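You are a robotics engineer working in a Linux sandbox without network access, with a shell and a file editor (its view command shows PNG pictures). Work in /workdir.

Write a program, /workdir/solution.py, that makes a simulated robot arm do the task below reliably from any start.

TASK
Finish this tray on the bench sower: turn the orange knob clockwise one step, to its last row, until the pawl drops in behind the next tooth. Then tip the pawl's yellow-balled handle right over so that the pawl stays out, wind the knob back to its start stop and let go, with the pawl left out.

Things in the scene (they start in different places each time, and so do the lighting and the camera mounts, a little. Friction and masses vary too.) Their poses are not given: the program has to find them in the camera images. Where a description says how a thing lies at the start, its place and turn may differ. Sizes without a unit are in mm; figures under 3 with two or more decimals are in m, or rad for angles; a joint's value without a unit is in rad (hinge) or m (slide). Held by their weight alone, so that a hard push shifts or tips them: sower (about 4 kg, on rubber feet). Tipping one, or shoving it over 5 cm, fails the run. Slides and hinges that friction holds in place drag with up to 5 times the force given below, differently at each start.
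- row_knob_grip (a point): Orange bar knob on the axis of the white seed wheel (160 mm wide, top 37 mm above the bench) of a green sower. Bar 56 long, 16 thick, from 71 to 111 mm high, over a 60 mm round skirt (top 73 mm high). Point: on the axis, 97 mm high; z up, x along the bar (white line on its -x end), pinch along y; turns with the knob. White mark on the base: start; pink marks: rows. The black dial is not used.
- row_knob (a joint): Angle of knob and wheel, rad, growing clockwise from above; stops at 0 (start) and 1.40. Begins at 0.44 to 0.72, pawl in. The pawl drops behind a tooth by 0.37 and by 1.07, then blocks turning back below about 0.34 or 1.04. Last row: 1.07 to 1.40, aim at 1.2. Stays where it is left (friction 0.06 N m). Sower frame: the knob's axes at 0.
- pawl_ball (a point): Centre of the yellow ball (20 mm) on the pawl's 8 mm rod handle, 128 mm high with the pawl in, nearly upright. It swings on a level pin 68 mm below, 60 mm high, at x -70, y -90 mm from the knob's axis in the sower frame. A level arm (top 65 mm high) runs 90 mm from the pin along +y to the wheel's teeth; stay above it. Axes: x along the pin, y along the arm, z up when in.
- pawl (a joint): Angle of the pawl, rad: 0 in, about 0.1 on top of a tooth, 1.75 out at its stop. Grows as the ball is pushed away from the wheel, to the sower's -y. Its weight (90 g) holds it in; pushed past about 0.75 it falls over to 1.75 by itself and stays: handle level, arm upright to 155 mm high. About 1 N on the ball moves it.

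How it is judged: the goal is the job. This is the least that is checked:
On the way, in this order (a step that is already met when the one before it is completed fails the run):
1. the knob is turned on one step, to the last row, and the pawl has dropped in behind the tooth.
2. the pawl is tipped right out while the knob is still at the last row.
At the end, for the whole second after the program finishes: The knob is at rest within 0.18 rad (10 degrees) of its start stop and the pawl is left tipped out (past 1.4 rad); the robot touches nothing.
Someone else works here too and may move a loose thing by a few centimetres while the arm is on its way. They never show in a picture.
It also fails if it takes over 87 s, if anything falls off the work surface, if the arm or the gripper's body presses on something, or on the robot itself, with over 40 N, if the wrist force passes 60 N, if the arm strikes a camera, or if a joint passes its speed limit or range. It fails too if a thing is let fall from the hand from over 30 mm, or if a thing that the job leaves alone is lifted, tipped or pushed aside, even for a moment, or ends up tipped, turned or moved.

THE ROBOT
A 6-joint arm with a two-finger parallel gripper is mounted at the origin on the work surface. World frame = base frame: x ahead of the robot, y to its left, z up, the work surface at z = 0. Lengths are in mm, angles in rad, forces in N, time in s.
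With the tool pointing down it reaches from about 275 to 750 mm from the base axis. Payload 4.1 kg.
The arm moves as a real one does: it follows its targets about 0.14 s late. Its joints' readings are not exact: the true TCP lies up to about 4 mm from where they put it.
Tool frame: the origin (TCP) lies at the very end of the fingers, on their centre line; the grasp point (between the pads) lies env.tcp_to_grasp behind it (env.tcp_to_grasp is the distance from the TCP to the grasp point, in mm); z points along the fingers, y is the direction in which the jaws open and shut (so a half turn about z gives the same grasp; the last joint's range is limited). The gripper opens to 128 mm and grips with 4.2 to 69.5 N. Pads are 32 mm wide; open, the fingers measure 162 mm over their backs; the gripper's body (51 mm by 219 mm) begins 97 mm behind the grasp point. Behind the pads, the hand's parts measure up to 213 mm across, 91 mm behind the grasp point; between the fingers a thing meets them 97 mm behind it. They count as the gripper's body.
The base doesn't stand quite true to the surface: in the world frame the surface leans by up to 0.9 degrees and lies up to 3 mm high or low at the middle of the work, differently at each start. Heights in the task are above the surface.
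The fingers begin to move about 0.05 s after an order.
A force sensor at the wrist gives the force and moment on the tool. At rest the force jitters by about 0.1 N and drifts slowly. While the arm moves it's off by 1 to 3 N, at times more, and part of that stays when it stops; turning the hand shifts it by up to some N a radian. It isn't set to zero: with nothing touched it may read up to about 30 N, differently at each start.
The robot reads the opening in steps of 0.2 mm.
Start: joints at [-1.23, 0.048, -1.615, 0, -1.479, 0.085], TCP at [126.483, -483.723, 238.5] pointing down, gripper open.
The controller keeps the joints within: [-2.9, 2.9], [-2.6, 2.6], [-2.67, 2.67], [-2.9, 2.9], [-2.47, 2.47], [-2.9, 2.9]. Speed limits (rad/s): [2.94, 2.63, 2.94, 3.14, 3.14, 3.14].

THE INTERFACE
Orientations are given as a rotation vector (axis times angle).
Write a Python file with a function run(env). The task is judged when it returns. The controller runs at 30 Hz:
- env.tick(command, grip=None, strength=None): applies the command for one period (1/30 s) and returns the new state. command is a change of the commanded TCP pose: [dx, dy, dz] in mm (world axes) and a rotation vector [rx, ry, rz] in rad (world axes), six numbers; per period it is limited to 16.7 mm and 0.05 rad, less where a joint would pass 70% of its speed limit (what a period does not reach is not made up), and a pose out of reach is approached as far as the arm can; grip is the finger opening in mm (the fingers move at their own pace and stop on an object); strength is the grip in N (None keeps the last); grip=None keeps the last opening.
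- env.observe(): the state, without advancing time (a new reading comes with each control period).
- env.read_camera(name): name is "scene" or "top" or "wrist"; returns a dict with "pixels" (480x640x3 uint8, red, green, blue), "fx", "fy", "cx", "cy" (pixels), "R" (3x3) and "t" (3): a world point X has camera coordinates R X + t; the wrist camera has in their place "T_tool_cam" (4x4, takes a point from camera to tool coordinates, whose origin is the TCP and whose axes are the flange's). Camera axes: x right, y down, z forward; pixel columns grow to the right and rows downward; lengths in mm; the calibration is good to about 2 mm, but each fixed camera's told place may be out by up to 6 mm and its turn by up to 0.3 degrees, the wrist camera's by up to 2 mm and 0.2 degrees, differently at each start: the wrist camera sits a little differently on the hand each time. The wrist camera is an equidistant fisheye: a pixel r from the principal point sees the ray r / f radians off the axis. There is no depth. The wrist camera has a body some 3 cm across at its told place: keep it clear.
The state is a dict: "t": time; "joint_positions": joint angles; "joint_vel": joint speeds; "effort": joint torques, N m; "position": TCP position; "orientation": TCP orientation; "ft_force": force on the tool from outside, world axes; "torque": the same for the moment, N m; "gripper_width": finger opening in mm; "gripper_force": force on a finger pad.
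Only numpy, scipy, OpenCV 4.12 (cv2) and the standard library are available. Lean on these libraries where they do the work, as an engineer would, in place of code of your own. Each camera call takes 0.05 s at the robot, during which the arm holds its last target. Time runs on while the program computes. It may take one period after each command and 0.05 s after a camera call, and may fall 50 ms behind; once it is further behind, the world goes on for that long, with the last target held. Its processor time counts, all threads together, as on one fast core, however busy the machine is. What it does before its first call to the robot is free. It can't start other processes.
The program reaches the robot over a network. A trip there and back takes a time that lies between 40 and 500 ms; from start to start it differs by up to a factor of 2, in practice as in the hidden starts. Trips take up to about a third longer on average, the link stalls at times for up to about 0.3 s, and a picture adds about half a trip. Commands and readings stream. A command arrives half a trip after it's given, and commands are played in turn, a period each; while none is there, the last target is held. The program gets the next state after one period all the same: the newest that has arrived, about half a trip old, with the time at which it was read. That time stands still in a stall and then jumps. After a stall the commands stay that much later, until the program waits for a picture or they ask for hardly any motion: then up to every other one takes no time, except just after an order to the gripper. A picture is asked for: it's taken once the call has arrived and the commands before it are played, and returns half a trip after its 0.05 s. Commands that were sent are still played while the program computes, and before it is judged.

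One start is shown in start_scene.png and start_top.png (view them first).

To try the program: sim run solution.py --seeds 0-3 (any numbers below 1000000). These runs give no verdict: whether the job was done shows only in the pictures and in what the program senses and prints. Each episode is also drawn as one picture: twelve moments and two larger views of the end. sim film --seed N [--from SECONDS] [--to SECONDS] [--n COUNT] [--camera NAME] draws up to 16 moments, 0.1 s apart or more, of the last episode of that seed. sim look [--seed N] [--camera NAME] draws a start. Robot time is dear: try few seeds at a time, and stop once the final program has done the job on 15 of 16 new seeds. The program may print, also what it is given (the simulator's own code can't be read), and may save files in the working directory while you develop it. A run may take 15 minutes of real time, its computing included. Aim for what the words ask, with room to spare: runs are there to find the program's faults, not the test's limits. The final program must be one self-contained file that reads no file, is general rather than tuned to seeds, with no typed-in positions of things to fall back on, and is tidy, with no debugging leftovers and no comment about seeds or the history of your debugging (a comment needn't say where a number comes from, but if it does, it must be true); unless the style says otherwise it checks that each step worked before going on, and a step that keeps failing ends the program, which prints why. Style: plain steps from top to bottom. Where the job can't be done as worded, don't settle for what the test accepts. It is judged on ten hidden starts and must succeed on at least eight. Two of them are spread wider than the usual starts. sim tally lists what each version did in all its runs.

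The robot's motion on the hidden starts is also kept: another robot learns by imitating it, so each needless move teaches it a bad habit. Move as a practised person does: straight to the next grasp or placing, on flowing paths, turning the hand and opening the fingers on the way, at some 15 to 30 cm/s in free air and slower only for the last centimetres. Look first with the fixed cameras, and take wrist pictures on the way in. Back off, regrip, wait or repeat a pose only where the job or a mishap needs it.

View /workdir/start_scene.png

View /workdir/start_top.png

```bash
cd /workdir; ls -la; sim --help; sim run --help; sim look --help; sim film --help; nproc; python3 -c "import matplotlib; print(1)"
```

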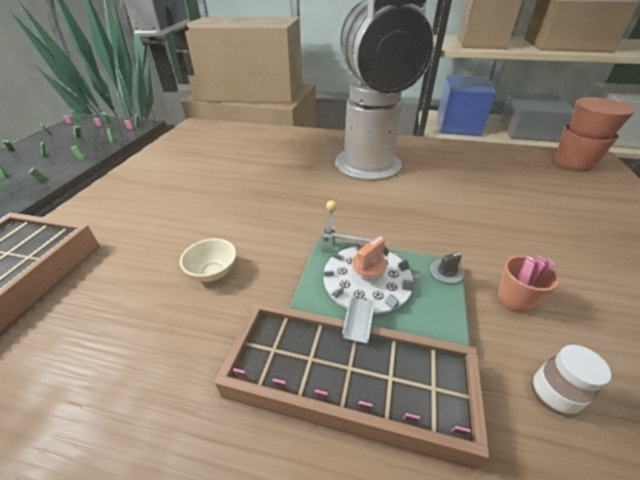

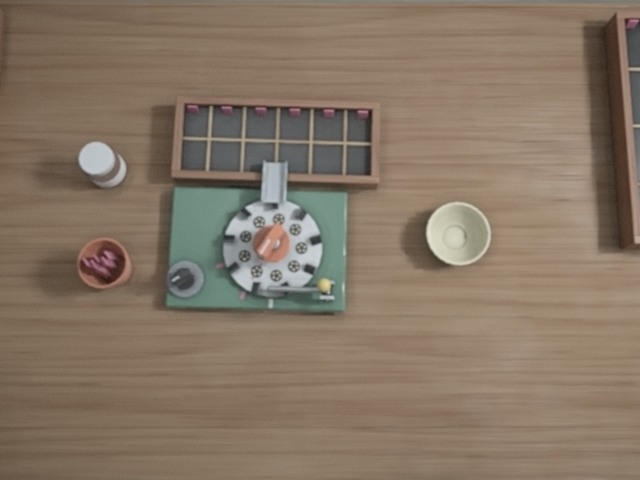

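```text
total 752
drwxr-xr-x  3 agent agent   4096 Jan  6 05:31 .
drwxr-xr-x 23 root  root    4096 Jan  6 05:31 ..
drwxr-xr-x  2 agent agent   4096 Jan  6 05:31 pics
-rw-r--r--  1 agent agent 409736 Jan  1  1970 start_scene.png
-rw-r--r--  1 agent agent 342989 Jan  1  1970 start_top.png
usage: sim [-h] {run,look,film,tally} ...

positional arguments:
  {run,look,film,tally}

options:
  -h, --help            show this help message and exit
usage: sim run [-h] [--seeds SEEDS] [--film] program

positional arguments:
  program

options:
  -h, --help     show this help message and exit
  --seeds SEEDS
  --film
usage: sim look [-h] [--seed SEED] [--camera CAMERA]

options:
  -h, --help       show this help message and exit
  --seed SEED
  --camera CAMERA
usage: sim film [-h] [--seed SEED] [--from START] [--to STOP] [--n N]
                [--camera CAMERA]

options:
  -h, --help       show this help message and exit
  --seed SEED
  --from START
  --to STOP
  --n N
  --camera CAMERA
4
Traceback (most recent call last):
  File "<string>", line 1, in <module>
    import matplotlib; print(1)
    ^^^^^^^^^^^^^^^^^
ModuleNotFoundError: No module named 'matplotlib'
```

```bash
cd /workdir; mkdir -p data; cat > probe.py <<'E'
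import pickle, time, numpy as np, os
def run(env):
    s=env.observe(); print(s, env.tcp_to_grasp, [a for a in dir(env) if not a.startswith('_')])
    d={n:env.read_camera(n) for n in ("top","scene","wrist")}
    for n in d: print(n,{k:v for k,v in d[n].items() if k!='pixels'})
    print(env.observe()['t'])
    d['s']=s
    pickle.dump(d,open('data/p%d.pkl'%len(os.listdir('data')),'wb'))
E
sim run probe.py --seeds 0; ls data pics; for s in 1 2 3 4 5 6; do sim look --seed $s --camera top; done
```

```text
seed 0: ran (2.27 s)
  peaks (forces smoothed over 0.04 s; joint_speed as a share of its limit): {'wrist_N': 0.02, 'joint_speed': 0.0}
  printed:
    {'t': 0.0, 'joint_positions': array([-1.23010272e+00,  4.81842758e-02, -1.61559986e+00,  8.38441470e-05,
           -1.47894637e+00,  8.48864388e-02]), 'joint_vel': array([ 0.0004738 , -0.00011379,  0.00029126, -0.00020438, -0.00122587,
            0.00024841]), 'effort': array([-1.05820607e-01, -3.65357799e+01,  3.03179377e+01, -1.44538112e+00,
            4.52450366e-02,  1.88000743e-02]), 'position': array([ 126.34425387, -483.23654122,  237.97464869]), 'orientation': array([-2.48610063e+00,  1.91952908e+00,  1.43086371e-03]), 'ft_force': array([  3.37021491,   6.36767995, -10.65885467]), 'torque': array([ 0.21875593, -0.01205331,  0.06275532]), 'gripper_force': 0.0, 'gripper_width': 128.426} 11.5 ['MotionError', 'observe', 'read_camera', 'tcp_to_grasp', 'tick']
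    top {'fx': 762.9240098720869, 'fy': 762.9240098720869, 'cx': 322.3097409140337, 'cy': 230.49211918657198, 'R': array([[-0.02478665, -0.99963688, -0.01056993],
           [-0.97598285,  0.02648652, -0.21623123],
           [ 0.21643267,  0.00495642, -0.97628497]]), 't': array([ -27.09979127,  545.80141836, 1139.72286418])}
    scene {'fx': 323.56265393059607, 'fy': 323.56265393059607, 'cx': 316.31152026367954, 'cy': 239.88261336941824, 'R': array([[-0.22947972,  0.97319433,  0.015227  ],
           [ 0.68607623,  0.17283448, -0.70670195],
           [-0.69039008, -0.15172688, -0.7073475 ]]), 't': array([ 144.61124632, -276.17924233,  991.16387203])}
    wrist {'fx': 371.64829954431775, 'fy': 371.64829954431775, 'cx': 315.50715853913783, 'cy': 246.64121864516136, 'T_tool_cam': array([[ 2.85560185e-04, -9.75108651e-01, -2.21727395e-01,
             6.97642210e+01],
           [ 9.99999912e-01,  2.10542978e-04,  3.61966460e-04,
            -5.39853077e+00],
           [-3.06273481e-04, -2.21727479e-01,  9.75108625e-01,
            -1.92912545e+02],
           [ 0.00000000e+00,  0.00000000e+00,  0.00000000e+00,
             1.00000000e+00]])}
    0.8833
1 run
data:
p0.pkl

pics:
picture: /workdir/pics/look_1.png
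picture: /workdir/pics/look_2.png
picture: /workdir/pics/look_3.png
picture: /workdir/pics/look_4.png
picture: /workdir/pics/look_5.png
picture: /workdir/pics/look_6.png
```

```bash
cd /workdir; sim run probe.py --seeds 1-7 | grep -E "^seed|^    [0-9]"; cat > v.py <<'E'
import pickle,cv2,numpy as np
D=[pickle.load(open(f'data/p{i}.pkl','rb')) for i in range(8)]
for n in('top','scene'):
    im=np.vstack([np.hstack([D[i+j][n]['pixels'] for j in range(3)]) for i in (0,3)])
    cv2.imwrite(f'pics/{n}.png',im[...,::-1])
cv2.imwrite('pics/w.png',D[0]['wrist']['pixels'][...,::-1])
E
python3 v.py; ls data pics
```

View /workdir/pics/top.png

View /workdir/pics/scene.png

View /workdir/pics/w.png

```text
seed 1: ran (2.11 s)
    0.7417
seed 2: ran (2.3 s)
    0.875
seed 3: ran (2.12 s)
    0.75
seed 4: ran (2.63 s)
    1.2083
seed 5: ran (2.34 s)
    0.9583
seed 6: ran (2.18 s)
    0.8
seed 7: ran (2.63 s)
    1.2
data:
p0.pkl
p1.pkl
p2.pkl
p3.pkl
p4.pkl
p5.pkl
p6.pkl
p7.pkl

pics:
look_1.png
look_2.png
look_3.png
look_4.png
look_5.png
look_6.png
scene.png
top.png
w.png
```

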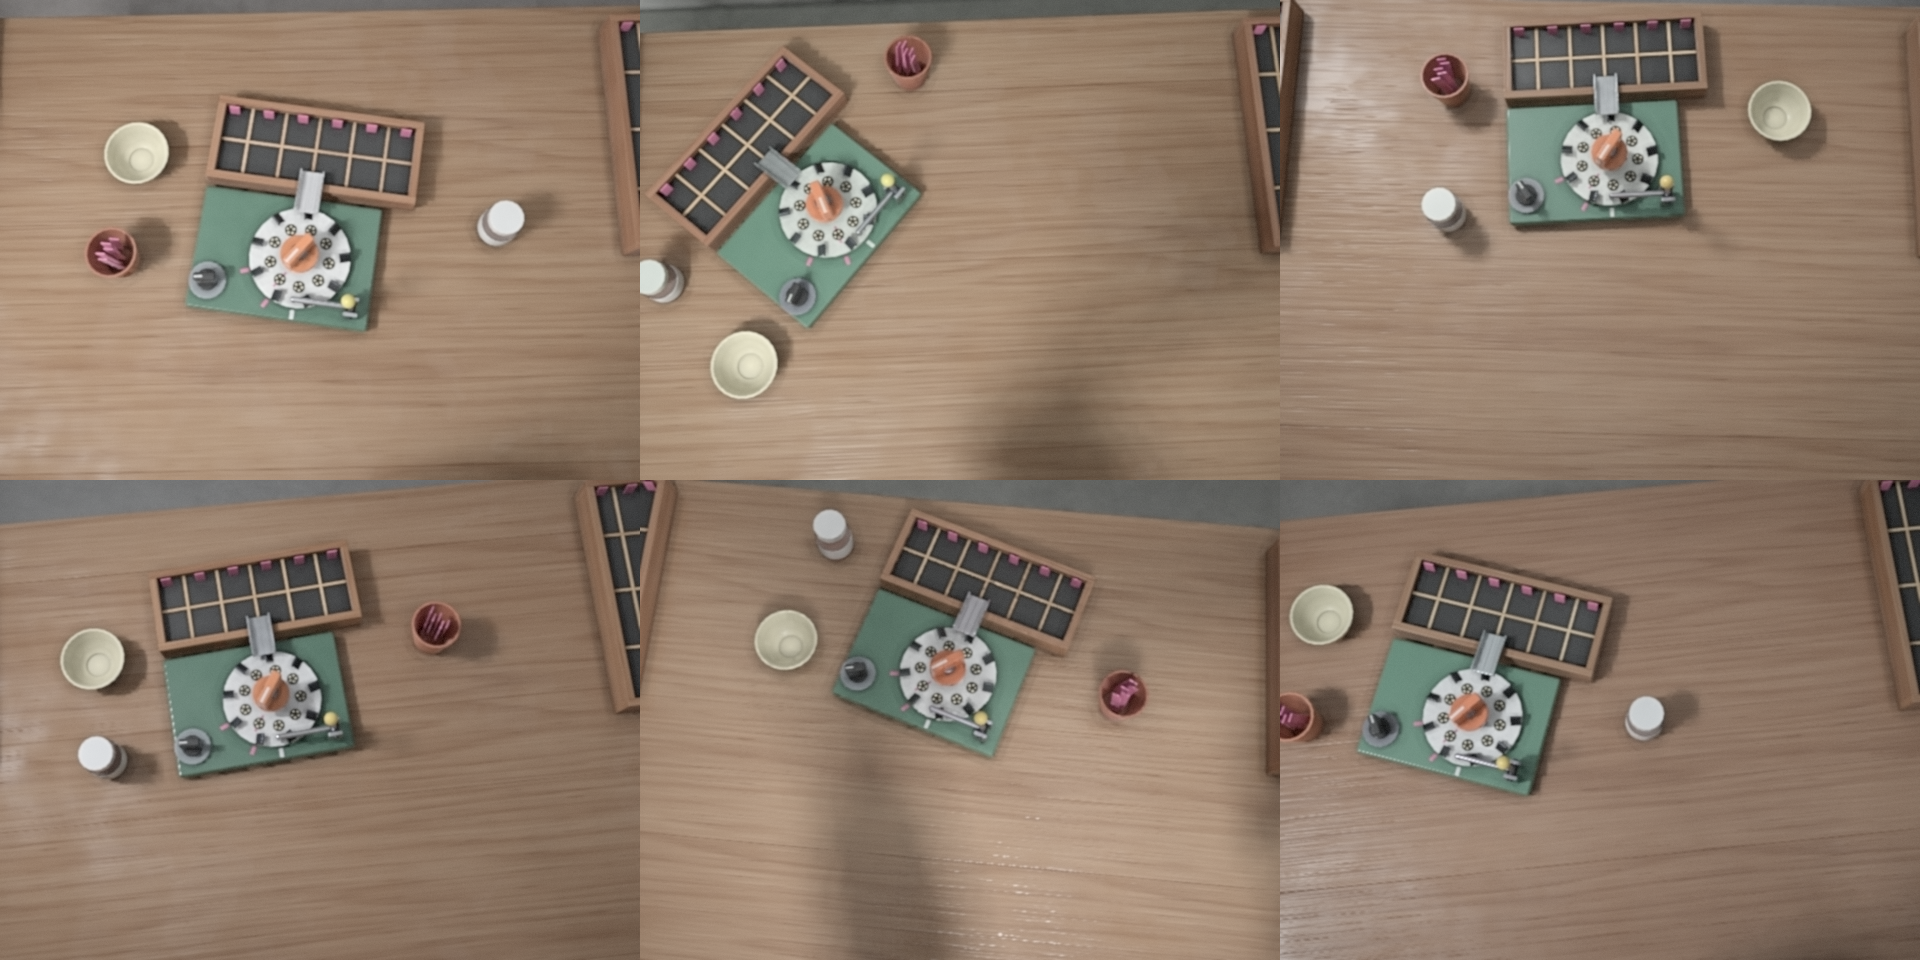

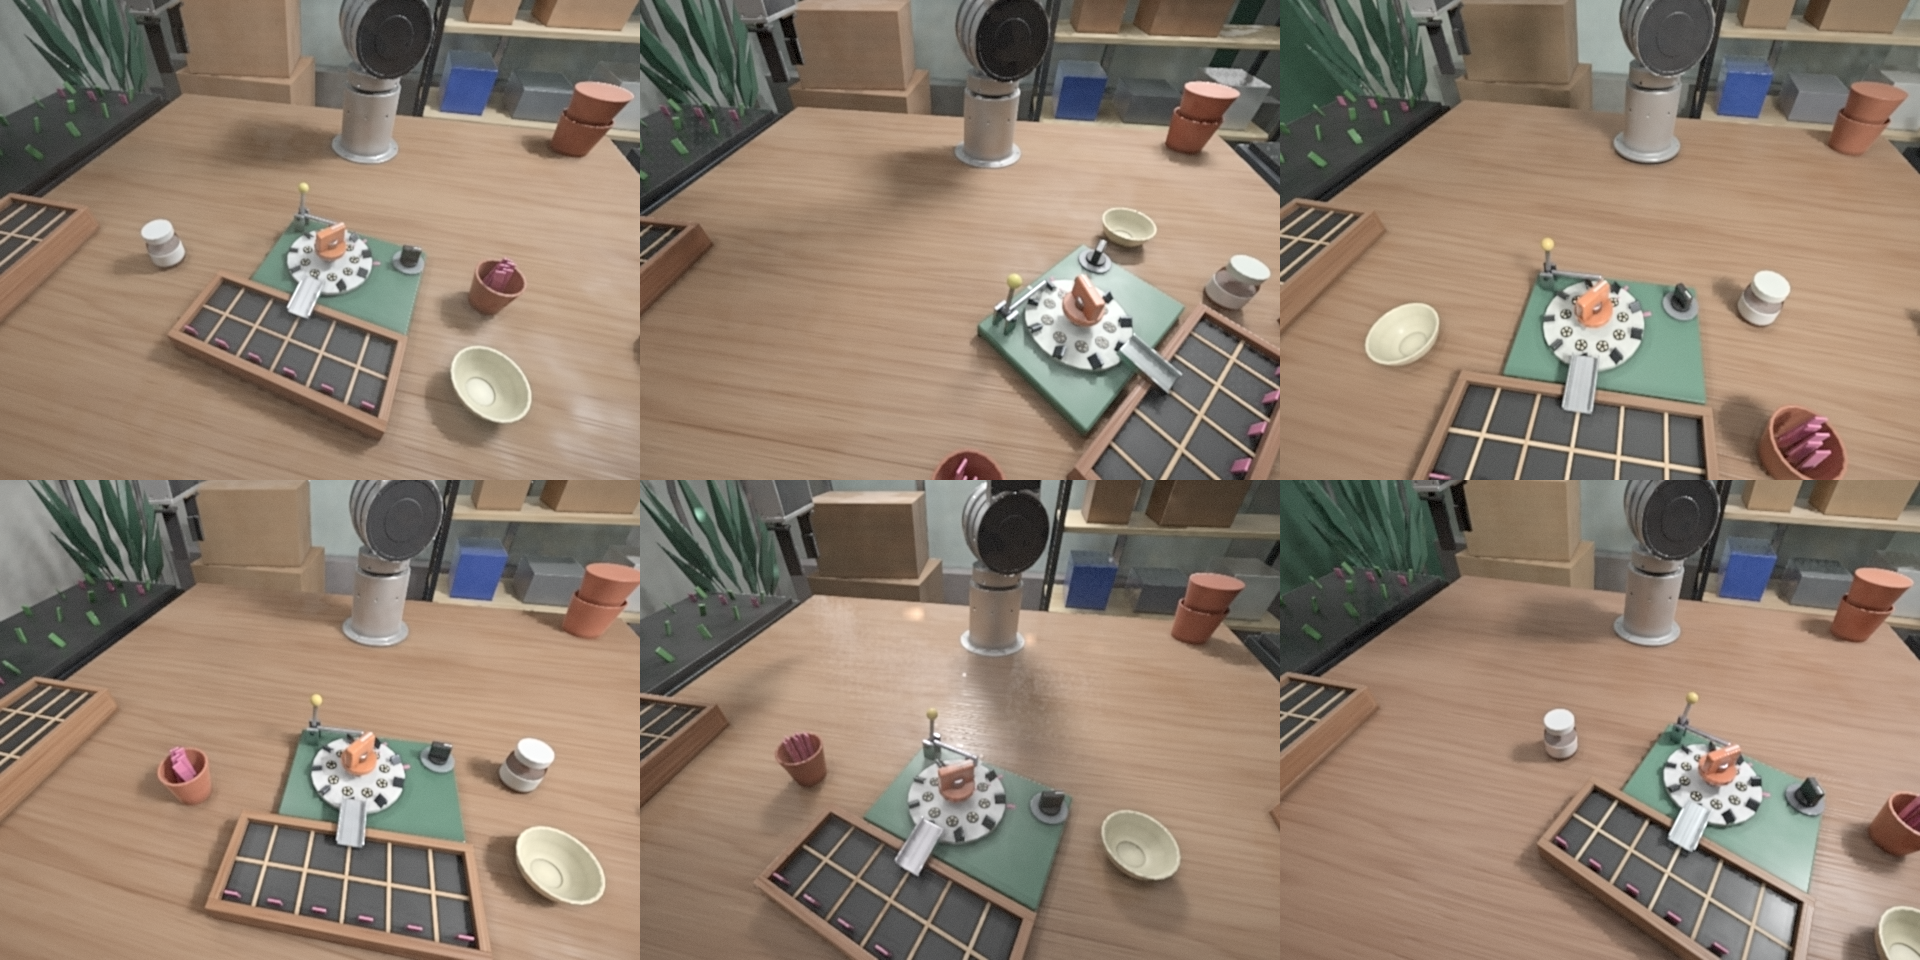

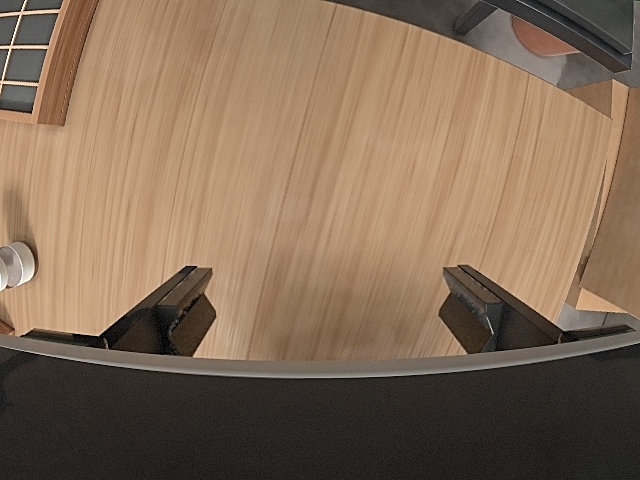

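```bash
cd /workdir; cat > v2.py <<'E'
import pickle,cv2,numpy as np
np.set_printoptions(precision=1,suppress=True)
D=[pickle.load(open(f'data/p{i}.pkl','rb')) for i in range(8)]
def ray(c,uv):
    d=c['R'].T@np.array([(uv[0]-c['cx'])/c['fx'],(uv[1]-c['cy'])/c['fy'],1]); return -c['R'].T@c['t'],d/np.linalg.norm(d)
def at(c,uv,z):
    o,d=ray(c,uv); return o+d*(z-o[2])/d[2]
T=[]
for d in D:
    c=d['top']; hsv=cv2.cvtColor(c['pixels'],cv2.COLOR_RGB2HSV)
    g=cv2.inRange(hsv,(55,50,40),(95,255,255))
    n,l,st,ce=cv2.connectedComponentsWithStats(g); k=1+st[1:,4].argmax()
    pts=np.argwhere(l==k)[:,::-1]; h=cv2.convexHull(pts.astype(np.int32))[:,0]
    w=np.array([at(c,p,18)[:2] for p in h],np.float32); print(cv2.minAreaRect(w), ray(c,(0,0))[0], ray(d['scene'],(0,0))[0])
    x,y=ce[k].astype(int); im=cv2.getRectSubPix(c['pixels'],(240,240),(float(x),float(y)))
    T.append(cv2.resize(im,None,fx=2,fy=2,interpolation=cv2.INTER_CUBIC))
cv2.imwrite('pics/a.png',np.vstack([np.hstack(T[:4]),np.hstack(T[4:])])[...,::-1])
for i,P in ((0,[(300,252),(296,262),(348,301),(220,250),(136,150),(400,400),(100,262),(280,235)]),(1,[(182,200),(247,181),(100,360),(400,400)]),(4,[(308,185),(341,239),(400,400)])):
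    hsv=cv2.cvtColor(D[i]['top']['pixels'],cv2.COLOR_RGB2HSV); print([tuple(int(a) for a in hsv[y,x]) for x,y in P])
E
python3 v2.py
```

View /workdir/pics/a.png

```text
((523.5093994140625, 82.69176483154297), (156.5863037109375, 190.9156951904297), 80.58955383300781) [ 285.3  -47.2 1230.4] [907.   57.4 503.7]
((528.4850463867188, 251.4208984375), (193.18658447265625, 158.4878692626953), 49.53386306762695) [ 283.1  -25.3 1251.8] [915.3  40.5 457. ]
((657.6137084960938, -87.35811614990234), (194.504150390625, 107.68228912353516), 1.1941083669662476) [ 273.3  -31.6 1249.1] [918.1  50.2 491.3]
((588.7388916015625, -21.14334487915039), (194.78067016601562, 108.16376495361328), 4.476842880249023) [ 275.6  -22.4 1253.1] [924.8  62.7 487.6]
((637.7722778320312, 92.50210571289062), (154.78553771972656, 191.11807250976562), 73.4018783569336) [ 279.6  -36.1 1257.5] [927.2  78.7 486.3]
((585.485107421875, 253.8453369140625), (156.98092651367188, 193.62486267089844), 70.30315399169922) [ 277.8  -30.5 1239.2] [913.3  43.1 486.3]
((525.6181030273438, 11.548629760742188), (126.50231170654297, 177.1935272216797), 76.90155029296875) [ 318.   -43.8 1247. ] [913.8  54.5 491.5]
((521.3538818359375, -53.37193298339844), (22.046186447143555, 14.377678871154785), 84.389404296875) [ 255.7  -50.8 1232.2] [897.8  38.7 466.3]
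[(10, 98, 203), (10, 123, 153), (27, 84, 238), (74, 55, 148), (25, 35, 202), (13, 76, 165), (179, 121, 99), (90, 1, 221)]
[(11, 61, 225), (28, 78, 242), (27, 34, 203), (15, 77, 132)]
[(8, 113, 174), (23, 88, 222), (14, 64, 184)]
```

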